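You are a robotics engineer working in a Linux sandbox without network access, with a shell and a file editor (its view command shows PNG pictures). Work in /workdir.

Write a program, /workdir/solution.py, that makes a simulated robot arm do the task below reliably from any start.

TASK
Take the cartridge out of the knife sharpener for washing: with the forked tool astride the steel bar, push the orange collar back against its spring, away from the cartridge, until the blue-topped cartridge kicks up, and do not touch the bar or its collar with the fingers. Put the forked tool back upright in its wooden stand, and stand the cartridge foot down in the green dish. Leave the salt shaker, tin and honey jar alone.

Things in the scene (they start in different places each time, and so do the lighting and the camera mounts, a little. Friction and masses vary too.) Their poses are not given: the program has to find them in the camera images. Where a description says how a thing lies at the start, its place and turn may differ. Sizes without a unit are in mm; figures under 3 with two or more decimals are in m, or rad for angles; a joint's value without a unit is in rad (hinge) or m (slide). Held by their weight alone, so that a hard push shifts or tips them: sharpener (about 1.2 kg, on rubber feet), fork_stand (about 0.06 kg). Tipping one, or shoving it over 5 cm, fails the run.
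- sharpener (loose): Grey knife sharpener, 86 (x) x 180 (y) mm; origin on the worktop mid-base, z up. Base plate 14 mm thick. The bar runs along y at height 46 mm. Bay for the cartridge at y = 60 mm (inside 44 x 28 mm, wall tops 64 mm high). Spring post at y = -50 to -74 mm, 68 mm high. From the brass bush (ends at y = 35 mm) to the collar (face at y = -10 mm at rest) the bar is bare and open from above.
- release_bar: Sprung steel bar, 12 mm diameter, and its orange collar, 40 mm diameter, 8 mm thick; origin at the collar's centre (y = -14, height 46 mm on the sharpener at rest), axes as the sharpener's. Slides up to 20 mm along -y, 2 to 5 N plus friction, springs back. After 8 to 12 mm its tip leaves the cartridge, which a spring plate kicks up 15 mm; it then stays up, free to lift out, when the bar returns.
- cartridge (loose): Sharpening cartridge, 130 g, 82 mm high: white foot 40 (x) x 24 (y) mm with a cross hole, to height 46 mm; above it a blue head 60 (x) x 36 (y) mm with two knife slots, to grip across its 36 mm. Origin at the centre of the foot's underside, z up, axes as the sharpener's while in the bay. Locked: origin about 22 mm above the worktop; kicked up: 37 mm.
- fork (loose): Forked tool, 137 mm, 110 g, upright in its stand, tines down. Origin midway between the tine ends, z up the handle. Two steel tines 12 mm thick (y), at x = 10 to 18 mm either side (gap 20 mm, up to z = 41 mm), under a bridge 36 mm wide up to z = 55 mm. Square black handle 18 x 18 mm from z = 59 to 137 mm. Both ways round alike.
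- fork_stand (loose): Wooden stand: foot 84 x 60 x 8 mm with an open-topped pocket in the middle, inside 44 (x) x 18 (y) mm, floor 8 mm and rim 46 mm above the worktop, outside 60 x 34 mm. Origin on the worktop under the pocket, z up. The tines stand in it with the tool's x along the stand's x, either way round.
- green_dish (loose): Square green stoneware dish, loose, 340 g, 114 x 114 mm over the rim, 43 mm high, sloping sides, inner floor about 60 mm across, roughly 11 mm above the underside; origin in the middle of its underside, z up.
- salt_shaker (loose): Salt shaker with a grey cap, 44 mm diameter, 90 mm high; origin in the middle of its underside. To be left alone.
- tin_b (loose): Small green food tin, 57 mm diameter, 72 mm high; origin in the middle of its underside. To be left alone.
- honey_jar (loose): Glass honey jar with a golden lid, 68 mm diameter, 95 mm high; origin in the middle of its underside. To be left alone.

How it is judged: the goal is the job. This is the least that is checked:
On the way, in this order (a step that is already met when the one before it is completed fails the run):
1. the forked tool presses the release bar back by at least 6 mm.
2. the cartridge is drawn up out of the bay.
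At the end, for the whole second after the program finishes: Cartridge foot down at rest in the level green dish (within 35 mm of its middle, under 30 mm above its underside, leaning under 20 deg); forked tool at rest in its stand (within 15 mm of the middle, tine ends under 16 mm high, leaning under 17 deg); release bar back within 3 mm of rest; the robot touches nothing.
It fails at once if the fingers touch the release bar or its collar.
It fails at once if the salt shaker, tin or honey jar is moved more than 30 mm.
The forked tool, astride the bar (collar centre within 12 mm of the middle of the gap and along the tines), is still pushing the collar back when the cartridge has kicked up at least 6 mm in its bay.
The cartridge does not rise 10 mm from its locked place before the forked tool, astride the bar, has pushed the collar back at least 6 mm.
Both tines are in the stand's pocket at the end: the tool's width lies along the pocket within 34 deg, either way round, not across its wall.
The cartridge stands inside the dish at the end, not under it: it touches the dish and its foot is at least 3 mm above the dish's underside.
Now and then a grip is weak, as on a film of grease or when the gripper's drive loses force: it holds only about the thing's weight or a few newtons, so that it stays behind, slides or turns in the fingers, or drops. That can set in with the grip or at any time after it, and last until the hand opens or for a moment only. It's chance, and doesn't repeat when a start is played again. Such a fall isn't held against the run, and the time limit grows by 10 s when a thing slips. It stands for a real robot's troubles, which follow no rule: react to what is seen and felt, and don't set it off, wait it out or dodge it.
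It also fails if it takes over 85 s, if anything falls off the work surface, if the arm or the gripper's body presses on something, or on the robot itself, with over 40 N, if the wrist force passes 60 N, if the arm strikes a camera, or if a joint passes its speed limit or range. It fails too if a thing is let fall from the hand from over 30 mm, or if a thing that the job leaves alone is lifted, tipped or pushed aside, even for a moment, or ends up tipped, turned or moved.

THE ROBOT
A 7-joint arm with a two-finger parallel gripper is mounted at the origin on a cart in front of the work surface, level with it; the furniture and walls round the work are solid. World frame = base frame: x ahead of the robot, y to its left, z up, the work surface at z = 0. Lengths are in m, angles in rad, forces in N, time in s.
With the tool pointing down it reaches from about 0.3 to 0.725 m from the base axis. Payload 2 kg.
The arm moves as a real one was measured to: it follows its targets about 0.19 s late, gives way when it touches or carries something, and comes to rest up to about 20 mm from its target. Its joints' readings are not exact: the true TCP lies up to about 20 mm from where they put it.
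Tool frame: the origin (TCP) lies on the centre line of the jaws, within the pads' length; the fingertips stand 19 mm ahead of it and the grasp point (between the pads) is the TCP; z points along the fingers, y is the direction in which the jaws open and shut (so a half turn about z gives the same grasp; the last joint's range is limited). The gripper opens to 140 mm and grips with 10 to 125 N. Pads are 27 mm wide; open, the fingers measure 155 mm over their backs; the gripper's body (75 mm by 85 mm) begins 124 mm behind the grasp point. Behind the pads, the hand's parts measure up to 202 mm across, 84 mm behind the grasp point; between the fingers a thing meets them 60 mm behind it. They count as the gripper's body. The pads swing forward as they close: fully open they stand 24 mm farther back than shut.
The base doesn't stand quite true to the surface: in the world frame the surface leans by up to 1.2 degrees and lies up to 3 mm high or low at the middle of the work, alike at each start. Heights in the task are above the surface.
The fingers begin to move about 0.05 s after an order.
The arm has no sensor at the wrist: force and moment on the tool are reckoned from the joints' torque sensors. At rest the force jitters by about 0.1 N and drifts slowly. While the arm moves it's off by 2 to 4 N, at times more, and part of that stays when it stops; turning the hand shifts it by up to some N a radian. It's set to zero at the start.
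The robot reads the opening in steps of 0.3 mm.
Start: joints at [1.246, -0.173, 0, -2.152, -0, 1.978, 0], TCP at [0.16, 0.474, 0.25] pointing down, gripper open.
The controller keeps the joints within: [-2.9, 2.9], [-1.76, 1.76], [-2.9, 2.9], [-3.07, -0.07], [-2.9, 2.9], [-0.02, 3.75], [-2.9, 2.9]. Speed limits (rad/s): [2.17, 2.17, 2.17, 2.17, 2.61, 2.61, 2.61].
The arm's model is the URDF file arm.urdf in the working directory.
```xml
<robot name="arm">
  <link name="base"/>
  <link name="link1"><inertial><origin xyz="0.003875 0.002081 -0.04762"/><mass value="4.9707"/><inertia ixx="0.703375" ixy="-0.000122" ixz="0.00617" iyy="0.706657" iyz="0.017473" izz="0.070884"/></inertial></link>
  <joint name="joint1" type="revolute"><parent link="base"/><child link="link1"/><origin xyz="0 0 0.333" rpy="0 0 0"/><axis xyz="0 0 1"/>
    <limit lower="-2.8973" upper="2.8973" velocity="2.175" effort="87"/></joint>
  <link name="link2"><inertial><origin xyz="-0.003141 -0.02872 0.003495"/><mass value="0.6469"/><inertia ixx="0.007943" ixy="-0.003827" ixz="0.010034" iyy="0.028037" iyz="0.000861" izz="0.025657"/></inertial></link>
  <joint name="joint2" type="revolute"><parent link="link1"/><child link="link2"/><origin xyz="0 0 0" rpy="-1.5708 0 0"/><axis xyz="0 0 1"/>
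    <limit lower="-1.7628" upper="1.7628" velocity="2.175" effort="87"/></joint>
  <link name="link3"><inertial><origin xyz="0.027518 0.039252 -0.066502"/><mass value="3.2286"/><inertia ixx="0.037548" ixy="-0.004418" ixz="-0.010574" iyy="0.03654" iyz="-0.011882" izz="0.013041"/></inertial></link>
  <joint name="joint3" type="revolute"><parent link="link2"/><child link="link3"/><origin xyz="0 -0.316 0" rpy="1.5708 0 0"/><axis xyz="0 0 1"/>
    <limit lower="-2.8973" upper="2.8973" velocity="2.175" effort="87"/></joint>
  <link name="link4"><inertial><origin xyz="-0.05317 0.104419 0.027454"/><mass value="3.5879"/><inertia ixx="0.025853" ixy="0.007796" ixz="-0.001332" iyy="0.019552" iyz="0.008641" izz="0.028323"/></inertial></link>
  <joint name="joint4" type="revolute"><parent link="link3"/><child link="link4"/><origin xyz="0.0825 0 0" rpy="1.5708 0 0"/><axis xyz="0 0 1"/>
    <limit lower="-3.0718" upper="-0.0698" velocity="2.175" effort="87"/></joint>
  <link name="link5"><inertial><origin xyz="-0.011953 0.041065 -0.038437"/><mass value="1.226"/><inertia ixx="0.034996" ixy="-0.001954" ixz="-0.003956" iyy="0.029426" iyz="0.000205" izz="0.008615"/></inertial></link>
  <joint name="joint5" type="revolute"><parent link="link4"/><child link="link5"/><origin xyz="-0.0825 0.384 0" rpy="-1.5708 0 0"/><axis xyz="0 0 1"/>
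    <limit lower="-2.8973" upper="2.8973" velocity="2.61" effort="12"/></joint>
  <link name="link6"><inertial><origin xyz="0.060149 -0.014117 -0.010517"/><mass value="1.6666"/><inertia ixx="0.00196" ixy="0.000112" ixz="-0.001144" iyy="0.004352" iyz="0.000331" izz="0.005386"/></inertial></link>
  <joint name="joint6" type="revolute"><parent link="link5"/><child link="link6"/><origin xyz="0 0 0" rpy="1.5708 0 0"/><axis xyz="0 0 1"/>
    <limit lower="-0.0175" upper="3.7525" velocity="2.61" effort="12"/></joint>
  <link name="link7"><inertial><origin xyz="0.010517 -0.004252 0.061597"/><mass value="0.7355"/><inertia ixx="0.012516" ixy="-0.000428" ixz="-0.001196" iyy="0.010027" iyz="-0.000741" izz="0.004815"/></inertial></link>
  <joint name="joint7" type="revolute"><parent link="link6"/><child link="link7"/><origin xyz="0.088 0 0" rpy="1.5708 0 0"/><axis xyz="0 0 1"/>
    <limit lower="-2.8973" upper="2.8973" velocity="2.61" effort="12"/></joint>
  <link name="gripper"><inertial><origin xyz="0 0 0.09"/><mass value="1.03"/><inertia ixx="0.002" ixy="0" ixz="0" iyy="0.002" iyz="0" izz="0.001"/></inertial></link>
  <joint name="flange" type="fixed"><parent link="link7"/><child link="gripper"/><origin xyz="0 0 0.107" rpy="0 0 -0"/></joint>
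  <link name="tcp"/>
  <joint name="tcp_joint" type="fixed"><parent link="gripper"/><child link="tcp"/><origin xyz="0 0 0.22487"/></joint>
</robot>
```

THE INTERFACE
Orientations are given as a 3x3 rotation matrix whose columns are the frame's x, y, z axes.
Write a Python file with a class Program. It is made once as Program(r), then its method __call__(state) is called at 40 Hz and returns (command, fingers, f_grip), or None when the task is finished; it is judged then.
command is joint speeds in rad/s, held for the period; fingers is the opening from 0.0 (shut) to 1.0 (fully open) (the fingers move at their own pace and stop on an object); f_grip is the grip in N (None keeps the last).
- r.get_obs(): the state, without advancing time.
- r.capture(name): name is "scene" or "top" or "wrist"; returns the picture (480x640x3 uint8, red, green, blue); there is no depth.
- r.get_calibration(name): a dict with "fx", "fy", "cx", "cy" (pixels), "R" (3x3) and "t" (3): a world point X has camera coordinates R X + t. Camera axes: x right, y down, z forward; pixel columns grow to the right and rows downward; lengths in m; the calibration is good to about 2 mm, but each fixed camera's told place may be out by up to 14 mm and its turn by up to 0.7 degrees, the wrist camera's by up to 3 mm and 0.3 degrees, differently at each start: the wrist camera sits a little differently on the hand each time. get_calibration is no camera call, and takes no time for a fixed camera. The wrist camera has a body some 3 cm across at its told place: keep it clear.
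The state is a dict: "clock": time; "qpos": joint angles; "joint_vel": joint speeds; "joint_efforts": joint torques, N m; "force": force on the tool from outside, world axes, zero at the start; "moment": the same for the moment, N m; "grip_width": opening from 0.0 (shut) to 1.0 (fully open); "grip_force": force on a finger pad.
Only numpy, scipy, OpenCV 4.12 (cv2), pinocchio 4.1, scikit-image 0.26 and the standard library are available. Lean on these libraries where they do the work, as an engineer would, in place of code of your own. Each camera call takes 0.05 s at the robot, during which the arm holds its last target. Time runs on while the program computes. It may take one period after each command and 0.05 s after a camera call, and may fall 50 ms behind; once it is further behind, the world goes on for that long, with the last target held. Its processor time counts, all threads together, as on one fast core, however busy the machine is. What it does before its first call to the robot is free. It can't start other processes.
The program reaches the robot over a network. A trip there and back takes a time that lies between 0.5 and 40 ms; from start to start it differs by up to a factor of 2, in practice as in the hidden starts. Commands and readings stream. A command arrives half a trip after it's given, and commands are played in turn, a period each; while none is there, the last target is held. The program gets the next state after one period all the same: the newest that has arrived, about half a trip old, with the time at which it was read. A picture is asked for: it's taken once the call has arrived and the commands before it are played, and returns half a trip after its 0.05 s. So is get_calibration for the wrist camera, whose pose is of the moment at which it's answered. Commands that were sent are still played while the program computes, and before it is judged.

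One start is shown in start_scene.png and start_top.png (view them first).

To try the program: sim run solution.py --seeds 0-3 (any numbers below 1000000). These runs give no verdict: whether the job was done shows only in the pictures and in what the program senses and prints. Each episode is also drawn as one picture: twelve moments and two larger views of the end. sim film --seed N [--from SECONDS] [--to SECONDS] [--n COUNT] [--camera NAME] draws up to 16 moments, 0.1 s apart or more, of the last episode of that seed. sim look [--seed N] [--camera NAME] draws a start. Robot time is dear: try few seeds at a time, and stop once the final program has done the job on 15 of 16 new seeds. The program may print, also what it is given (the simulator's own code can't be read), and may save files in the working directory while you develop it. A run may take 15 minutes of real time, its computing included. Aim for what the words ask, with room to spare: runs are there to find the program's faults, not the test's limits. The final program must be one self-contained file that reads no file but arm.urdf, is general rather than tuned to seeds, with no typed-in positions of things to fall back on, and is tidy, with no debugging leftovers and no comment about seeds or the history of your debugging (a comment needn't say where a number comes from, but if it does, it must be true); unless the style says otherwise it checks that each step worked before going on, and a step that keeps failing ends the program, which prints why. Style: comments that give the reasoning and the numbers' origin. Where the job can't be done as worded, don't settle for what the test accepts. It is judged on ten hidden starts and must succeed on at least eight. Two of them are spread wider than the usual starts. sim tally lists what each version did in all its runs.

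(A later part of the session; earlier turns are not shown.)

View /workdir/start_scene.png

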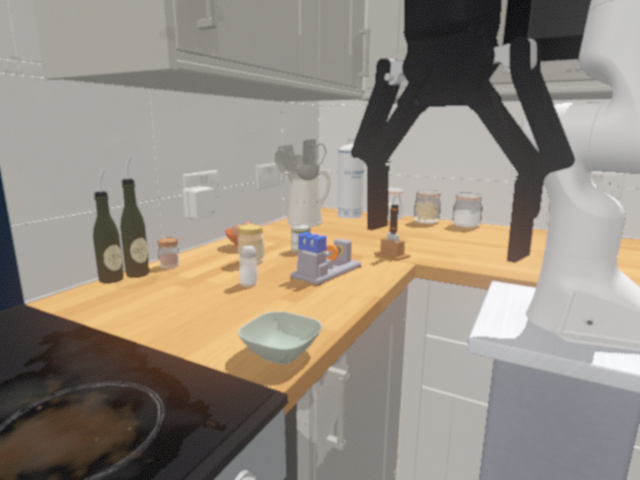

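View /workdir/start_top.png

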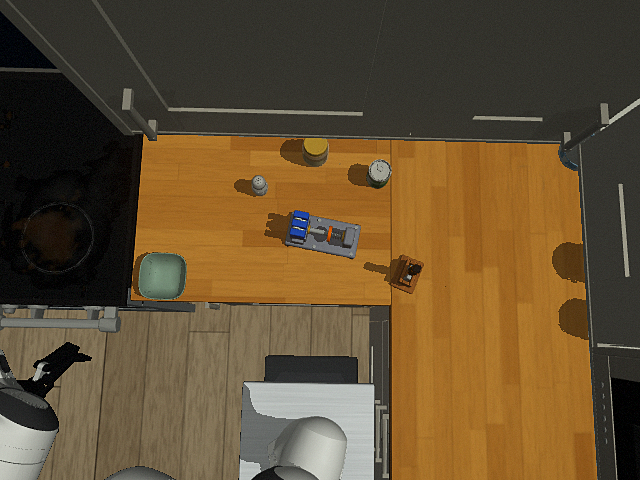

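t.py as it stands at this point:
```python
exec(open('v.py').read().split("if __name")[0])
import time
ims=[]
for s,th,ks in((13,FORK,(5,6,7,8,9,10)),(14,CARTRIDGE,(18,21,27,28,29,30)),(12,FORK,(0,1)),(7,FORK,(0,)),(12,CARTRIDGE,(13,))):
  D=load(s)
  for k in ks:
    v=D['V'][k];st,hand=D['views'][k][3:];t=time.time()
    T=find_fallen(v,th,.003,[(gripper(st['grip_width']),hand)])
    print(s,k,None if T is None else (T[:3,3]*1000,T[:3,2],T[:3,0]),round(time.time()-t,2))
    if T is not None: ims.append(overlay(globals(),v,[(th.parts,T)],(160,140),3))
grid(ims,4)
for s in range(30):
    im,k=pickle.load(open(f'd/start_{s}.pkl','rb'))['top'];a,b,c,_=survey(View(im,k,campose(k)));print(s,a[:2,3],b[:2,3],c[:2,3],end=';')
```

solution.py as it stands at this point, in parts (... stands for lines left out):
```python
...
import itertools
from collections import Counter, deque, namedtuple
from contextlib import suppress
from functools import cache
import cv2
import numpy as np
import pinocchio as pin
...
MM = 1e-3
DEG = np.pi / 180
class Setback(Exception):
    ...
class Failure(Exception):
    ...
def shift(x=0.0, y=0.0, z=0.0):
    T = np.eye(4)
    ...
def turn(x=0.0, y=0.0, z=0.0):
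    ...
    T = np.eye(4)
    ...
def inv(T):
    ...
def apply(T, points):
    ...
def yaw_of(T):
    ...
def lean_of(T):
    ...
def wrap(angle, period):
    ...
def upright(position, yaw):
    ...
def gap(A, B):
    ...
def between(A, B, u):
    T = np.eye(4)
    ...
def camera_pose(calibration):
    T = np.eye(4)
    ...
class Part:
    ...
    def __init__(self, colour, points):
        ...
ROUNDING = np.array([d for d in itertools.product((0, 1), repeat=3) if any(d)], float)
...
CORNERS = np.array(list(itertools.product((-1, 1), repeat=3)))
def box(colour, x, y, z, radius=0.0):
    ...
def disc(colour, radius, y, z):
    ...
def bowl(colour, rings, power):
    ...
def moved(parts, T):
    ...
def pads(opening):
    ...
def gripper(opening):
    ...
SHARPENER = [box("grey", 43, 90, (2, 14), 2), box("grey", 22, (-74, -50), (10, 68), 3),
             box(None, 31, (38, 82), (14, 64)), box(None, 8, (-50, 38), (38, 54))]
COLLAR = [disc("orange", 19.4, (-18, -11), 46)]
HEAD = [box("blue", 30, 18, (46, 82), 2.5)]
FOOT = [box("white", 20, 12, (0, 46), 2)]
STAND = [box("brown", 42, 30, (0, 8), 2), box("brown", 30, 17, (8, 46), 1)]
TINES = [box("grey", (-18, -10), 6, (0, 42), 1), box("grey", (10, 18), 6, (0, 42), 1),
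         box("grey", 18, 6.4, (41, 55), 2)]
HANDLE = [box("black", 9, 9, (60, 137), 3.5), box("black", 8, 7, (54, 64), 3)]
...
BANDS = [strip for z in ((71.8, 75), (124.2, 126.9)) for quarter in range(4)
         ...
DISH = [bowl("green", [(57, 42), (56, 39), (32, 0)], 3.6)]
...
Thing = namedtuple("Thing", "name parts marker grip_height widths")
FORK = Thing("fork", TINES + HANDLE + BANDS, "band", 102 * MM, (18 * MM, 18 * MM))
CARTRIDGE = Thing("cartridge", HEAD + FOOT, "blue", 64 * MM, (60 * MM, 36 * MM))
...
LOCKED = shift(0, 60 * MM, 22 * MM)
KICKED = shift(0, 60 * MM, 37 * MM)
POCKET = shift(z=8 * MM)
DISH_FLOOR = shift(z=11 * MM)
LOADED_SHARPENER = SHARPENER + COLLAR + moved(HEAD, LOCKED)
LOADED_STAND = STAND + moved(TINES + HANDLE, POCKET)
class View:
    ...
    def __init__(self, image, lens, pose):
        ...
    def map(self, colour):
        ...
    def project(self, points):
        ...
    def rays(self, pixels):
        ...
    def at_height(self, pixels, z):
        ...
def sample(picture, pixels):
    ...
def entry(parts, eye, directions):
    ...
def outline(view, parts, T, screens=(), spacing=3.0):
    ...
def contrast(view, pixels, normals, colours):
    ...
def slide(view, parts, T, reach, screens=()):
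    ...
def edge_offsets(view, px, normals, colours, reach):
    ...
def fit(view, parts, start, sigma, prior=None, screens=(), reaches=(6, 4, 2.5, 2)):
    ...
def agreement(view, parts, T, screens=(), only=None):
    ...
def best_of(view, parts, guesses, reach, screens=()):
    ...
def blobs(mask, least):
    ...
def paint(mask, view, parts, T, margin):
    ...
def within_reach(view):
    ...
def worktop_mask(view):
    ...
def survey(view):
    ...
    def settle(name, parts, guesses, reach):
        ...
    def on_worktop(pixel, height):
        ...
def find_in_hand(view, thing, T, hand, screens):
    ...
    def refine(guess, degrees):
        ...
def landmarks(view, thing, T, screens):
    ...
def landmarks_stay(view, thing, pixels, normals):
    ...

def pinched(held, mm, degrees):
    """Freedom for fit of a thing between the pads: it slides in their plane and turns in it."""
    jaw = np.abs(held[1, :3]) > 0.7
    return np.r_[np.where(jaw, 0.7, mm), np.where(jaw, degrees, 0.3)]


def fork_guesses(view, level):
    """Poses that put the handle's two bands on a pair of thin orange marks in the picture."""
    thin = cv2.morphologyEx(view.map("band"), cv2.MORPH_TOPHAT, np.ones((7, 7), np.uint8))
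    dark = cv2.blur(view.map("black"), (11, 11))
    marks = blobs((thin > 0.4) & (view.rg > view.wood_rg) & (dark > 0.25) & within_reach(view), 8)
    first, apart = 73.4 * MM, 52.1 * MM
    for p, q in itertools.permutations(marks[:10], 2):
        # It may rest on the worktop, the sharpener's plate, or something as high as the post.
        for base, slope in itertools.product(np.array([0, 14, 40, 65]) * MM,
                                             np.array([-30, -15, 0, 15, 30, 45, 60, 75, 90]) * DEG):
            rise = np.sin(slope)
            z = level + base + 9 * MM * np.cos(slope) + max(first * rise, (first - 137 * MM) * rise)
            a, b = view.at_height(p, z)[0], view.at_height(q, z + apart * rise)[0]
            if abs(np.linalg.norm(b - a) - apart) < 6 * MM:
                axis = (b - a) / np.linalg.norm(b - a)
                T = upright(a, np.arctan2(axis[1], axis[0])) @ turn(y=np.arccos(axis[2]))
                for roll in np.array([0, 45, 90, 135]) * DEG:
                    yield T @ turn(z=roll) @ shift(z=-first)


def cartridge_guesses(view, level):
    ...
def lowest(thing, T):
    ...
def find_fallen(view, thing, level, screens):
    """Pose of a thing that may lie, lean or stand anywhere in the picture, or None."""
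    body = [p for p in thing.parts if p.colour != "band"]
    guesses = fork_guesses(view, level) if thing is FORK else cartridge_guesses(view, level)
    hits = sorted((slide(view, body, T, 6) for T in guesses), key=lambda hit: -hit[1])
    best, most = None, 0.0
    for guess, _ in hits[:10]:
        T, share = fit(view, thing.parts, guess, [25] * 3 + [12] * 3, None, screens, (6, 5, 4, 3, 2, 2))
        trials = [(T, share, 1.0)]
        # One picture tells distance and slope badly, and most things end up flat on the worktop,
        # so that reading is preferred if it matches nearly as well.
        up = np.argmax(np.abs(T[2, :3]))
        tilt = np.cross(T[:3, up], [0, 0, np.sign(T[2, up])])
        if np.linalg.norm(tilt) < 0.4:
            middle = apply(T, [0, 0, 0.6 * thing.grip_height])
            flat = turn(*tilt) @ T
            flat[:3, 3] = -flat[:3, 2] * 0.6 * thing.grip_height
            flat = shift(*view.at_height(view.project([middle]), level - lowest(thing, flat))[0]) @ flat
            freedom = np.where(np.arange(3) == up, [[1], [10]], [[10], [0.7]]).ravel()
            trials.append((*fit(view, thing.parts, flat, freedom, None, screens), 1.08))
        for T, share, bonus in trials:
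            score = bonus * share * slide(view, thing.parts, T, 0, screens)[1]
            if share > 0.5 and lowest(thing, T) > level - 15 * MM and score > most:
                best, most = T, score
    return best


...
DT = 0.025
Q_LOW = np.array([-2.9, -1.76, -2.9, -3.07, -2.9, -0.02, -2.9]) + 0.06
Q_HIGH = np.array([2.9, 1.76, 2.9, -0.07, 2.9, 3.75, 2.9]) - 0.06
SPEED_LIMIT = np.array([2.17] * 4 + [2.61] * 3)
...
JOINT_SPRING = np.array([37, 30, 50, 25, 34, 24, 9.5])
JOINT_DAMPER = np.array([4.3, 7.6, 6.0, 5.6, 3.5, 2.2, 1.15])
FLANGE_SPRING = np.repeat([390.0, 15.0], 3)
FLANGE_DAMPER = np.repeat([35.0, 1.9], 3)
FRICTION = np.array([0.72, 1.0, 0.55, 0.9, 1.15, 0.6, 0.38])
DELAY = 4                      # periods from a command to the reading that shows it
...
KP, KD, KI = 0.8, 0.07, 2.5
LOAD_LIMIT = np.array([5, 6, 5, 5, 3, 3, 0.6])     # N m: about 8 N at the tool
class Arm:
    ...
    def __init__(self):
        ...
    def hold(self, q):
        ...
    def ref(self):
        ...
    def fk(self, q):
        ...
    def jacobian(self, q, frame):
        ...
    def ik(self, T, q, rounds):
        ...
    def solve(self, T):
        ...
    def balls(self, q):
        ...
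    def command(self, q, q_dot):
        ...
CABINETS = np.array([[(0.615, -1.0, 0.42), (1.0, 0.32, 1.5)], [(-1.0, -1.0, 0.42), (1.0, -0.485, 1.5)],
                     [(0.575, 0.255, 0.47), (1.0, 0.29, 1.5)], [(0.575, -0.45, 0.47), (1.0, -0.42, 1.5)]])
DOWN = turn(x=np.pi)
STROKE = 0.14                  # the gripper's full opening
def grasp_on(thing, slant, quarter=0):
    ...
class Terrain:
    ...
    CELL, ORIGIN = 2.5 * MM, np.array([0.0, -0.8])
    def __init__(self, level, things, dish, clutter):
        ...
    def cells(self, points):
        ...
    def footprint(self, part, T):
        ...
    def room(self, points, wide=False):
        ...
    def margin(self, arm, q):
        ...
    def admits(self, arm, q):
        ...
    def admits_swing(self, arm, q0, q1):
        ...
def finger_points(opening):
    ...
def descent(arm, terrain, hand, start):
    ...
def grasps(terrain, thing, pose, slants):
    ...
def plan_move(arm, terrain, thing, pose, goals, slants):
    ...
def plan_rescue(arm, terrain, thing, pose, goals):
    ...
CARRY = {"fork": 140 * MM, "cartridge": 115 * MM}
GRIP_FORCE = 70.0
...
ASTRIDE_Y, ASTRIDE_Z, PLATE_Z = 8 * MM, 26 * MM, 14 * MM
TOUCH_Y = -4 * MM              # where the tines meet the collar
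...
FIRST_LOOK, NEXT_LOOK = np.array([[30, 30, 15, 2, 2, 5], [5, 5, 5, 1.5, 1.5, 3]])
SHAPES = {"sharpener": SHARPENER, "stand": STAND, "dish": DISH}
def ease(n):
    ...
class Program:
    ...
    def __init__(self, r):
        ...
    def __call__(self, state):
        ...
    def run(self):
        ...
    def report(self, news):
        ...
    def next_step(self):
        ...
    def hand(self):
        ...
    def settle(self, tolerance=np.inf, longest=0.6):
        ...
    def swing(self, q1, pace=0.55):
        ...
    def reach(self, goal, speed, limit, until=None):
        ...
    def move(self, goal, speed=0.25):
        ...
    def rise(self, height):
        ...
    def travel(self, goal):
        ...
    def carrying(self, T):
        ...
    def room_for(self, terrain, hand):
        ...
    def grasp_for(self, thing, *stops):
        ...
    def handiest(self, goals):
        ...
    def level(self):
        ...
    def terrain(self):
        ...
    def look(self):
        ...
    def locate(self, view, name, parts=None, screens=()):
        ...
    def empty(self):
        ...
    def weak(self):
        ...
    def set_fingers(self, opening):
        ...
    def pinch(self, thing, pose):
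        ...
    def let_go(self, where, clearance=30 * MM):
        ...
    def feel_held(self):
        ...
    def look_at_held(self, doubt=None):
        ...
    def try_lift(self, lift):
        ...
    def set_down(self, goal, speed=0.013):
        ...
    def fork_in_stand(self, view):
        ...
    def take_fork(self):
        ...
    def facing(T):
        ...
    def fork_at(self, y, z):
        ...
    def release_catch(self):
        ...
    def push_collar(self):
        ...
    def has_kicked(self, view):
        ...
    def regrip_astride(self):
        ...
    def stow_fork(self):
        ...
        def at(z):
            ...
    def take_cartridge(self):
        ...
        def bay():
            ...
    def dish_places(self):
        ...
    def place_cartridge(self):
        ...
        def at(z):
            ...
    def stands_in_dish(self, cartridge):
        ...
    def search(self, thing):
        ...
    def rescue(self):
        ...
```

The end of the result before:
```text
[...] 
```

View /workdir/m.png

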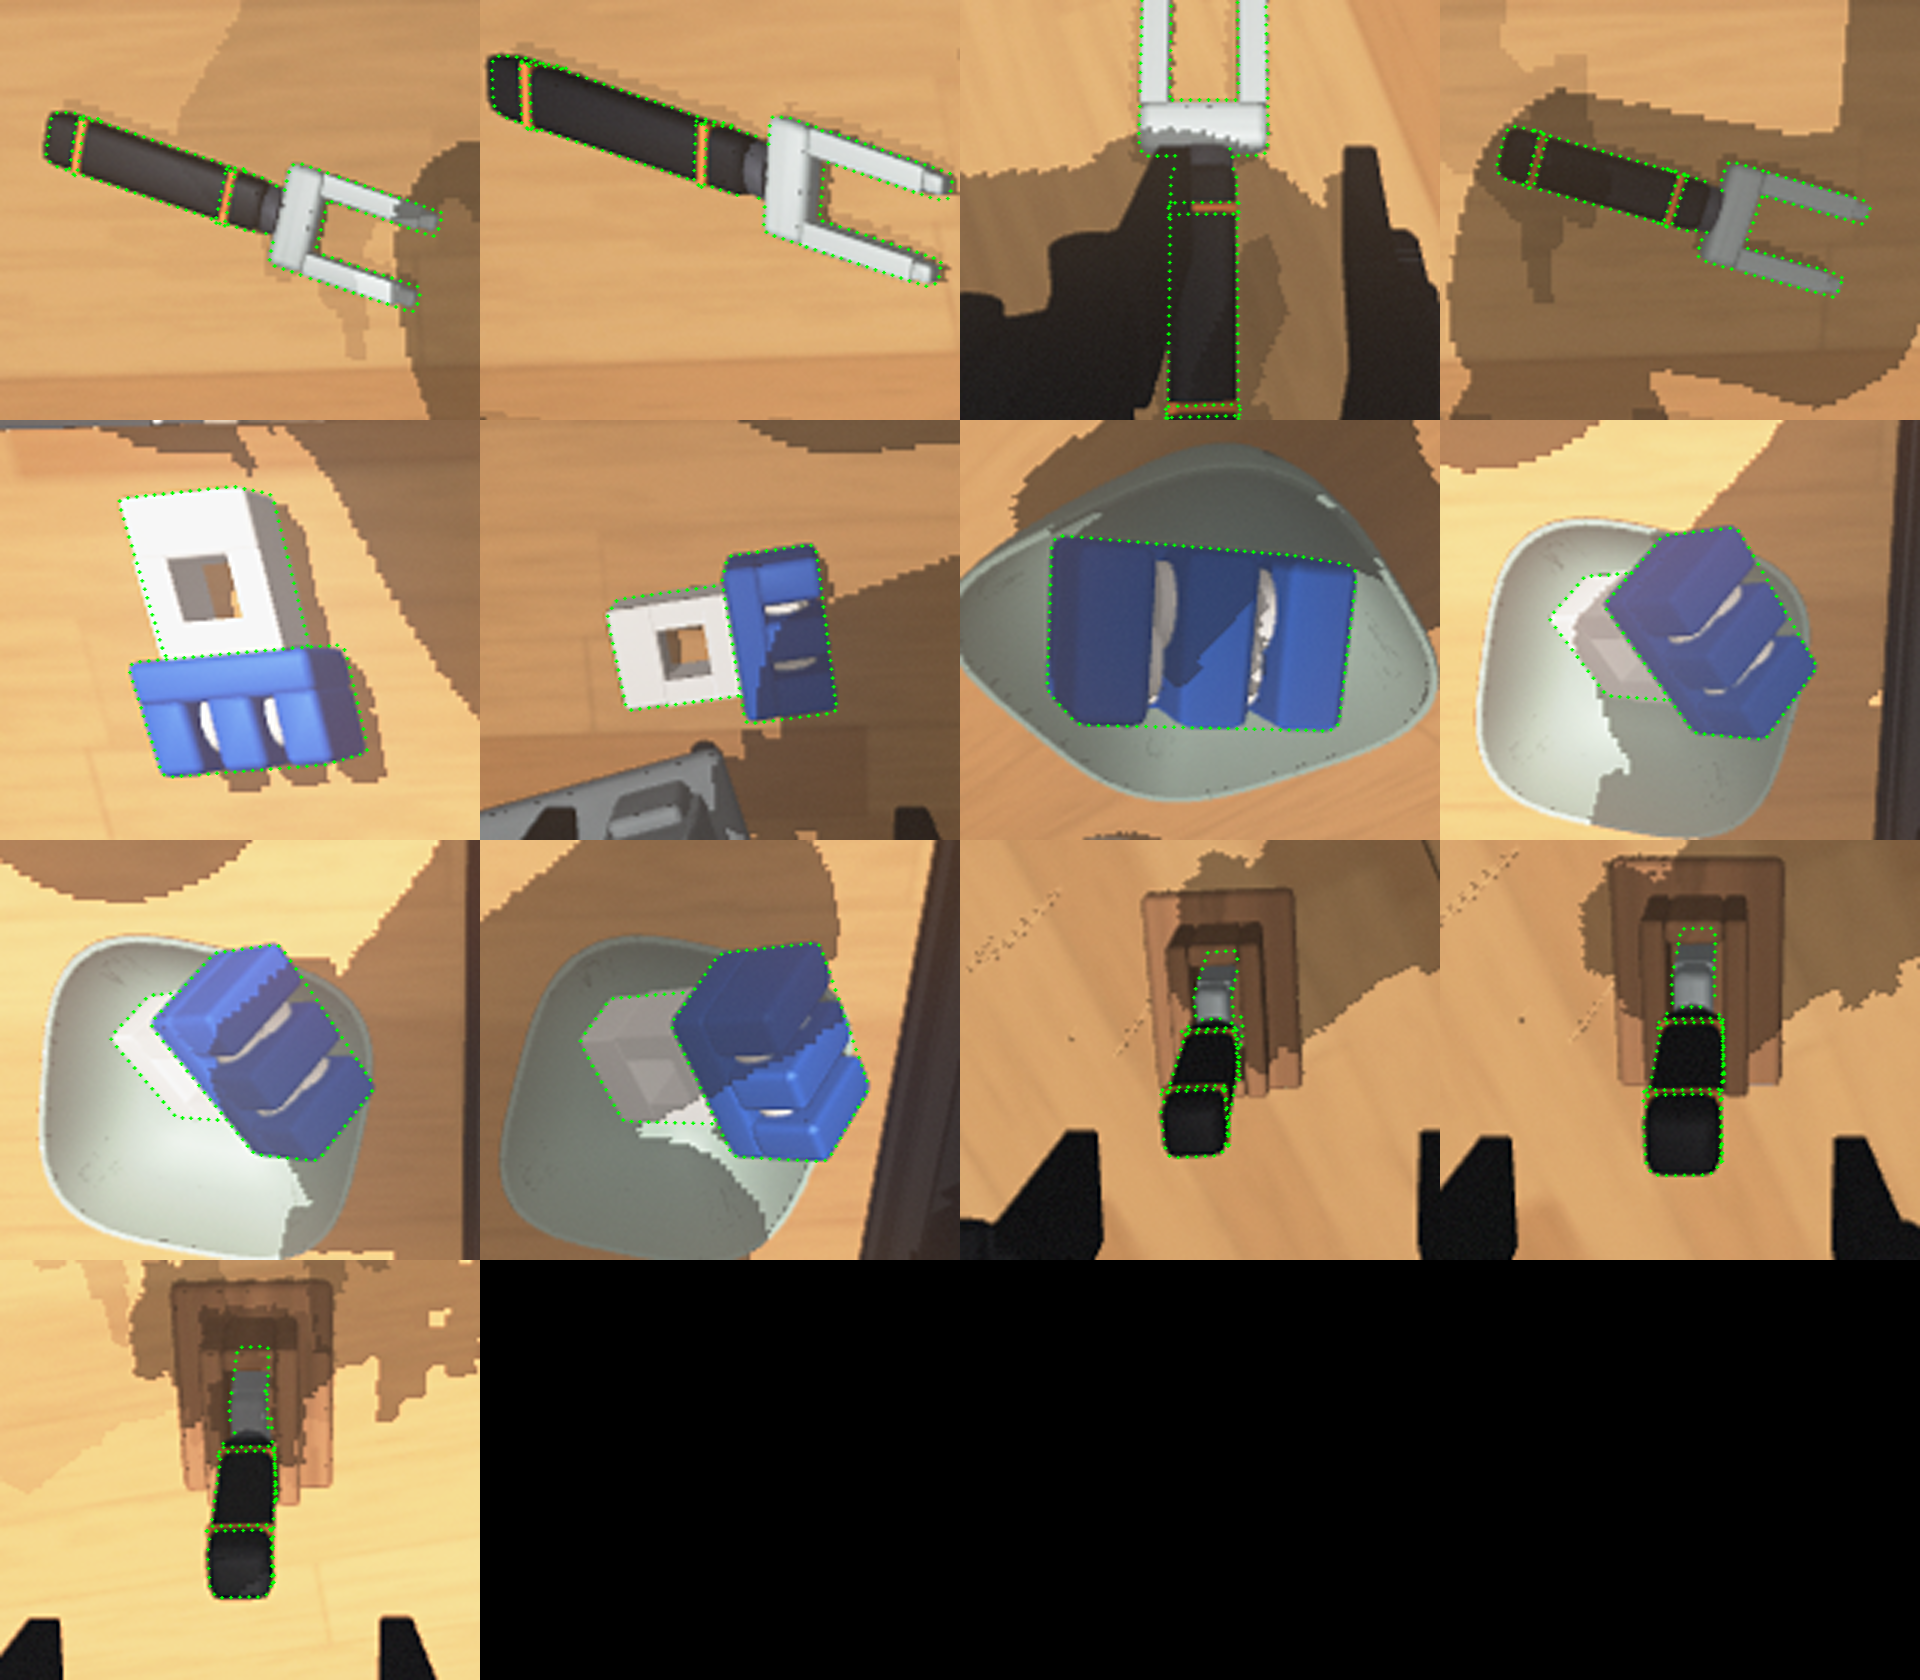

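```bash
cd /workdir; python3 - <<'E'
s=open('find.py').read()
s=s.replace('''(dark > 0.25) & within_reach(view), 8)
''','''(dark > 0.12) & within_reach(view), 6)

    def darkness(pair):
        return sample(view.map("black"), np.linspace(*pair, 9)[None, 2:-2]).min()

    pairs = [pair for pair in itertools.combinations(marks[:40], 2)
             if 15 < np.linalg.norm(pair[0] - pair[1]) < 100 and darkness(pair) > 0.2]
    pairs = sorted(pairs, key=lambda pair: -darkness(pair))[:3]
''').replace("for p, q in itertools.permutations(marks[:10], 2):","for p, q in pairs + [pair[::-1] for pair in pairs]:")
s=s.replace('''(thin > 0.4) & (view.rg > view.wood_rg) & (dark''','''(thin > 0.4) & (view.rg > view.wood_rg) & clear & (dark''').replace("def fork_guesses(view, level):","def fork_guesses(view, level, screens):").replace("fork_guesses(view, level) if","fork_guesses(view, level, screens) if").replace('''    marks = blobs((thin''','''    clear = np.ones(dark.shape, np.uint8)
    paint(clear, view, *screens[0], 1)                         # not on the gripper
    marks = blobs((thin''')
open('find.py','w').write(s)
E
cat head.py vis.py find.py arm.py plan.py task.py > solution.py; python3 t.py | head -16
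```

```text
13 5 (array([458.61,  56.13,  11.62]), array([-0.31, -0.95, -0.01]), array([ 0.95, -0.31,  0.01])) 1.59
13 6 (array([462.52,  54.89,   5.16]), array([-0.31, -0.95,  0.  ]), array([ 0.95, -0.31,  0.05])) 1.17
13 7 None 0.01
13 8 (array([454.91,  58.06,  11.96]), array([-0.26, -0.97, -0.  ]), array([ 0.97, -0.26,  0.01])) 1.26
13 9 (array([459.56,  58.5 ,  11.7 ]), array([-0.26, -0.97, -0.01]), array([ 0.97, -0.26,  0.01])) 1.25
13 10 (array([449.3 ,  50.4 ,   7.68]), array([-0.26, -0.96,  0.1 ]), array([ 0.96, -0.26,  0.  ])) 1.65
14 18 (array([386.05, 122.31,  20.51]), array([1.  , 0.08, 0.02]), array([-0.08,  0.99,  0.07])) 0.76
14 21 (array([461.21,  72.12,  21.11]), array([-0.14,  0.99, -0.01]), array([-0.99, -0.14, -0.  ])) 0.69
14 27 (array([541.36, 338.77,  25.28]), array([-0.24,  0.65,  0.72]), array([-0.84, -0.51,  0.18])) 0.76
14 28 (array([547.95, 332.65,  23.7 ]), array([-0.24,  0.68,  0.7 ]), array([-0.85, -0.5 ,  0.19])) 0.63
14 29 (array([549.54, 332.31,  23.87]), array([-0.24,  0.68,  0.69]), array([-0.85, -0.5 ,  0.19])) 0.64
14 30 (array([544.8 , 331.78,  23.62]), array([-0.25,  0.68,  0.69]), array([-0.84, -0.5 ,  0.18])) 0.69
12 0 (array([ 374.45, -316.72,    2.89]), array([-0.  ,  0.02,  1.  ]), array([-0.94,  0.35, -0.01])) 1.2
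12 1 (array([ 373.06, -314.81,    7.18]), array([-0.01,  0.03,  1.  ]), array([-0.94,  0.35, -0.02])) 1.08
7 0 (array([587.57, 336.53,   3.25]), array([-0.01, -0.01,  1.  ]), array([ 0.99, -0.11,  0.01])) 1.4
12 13 None 0.01
```

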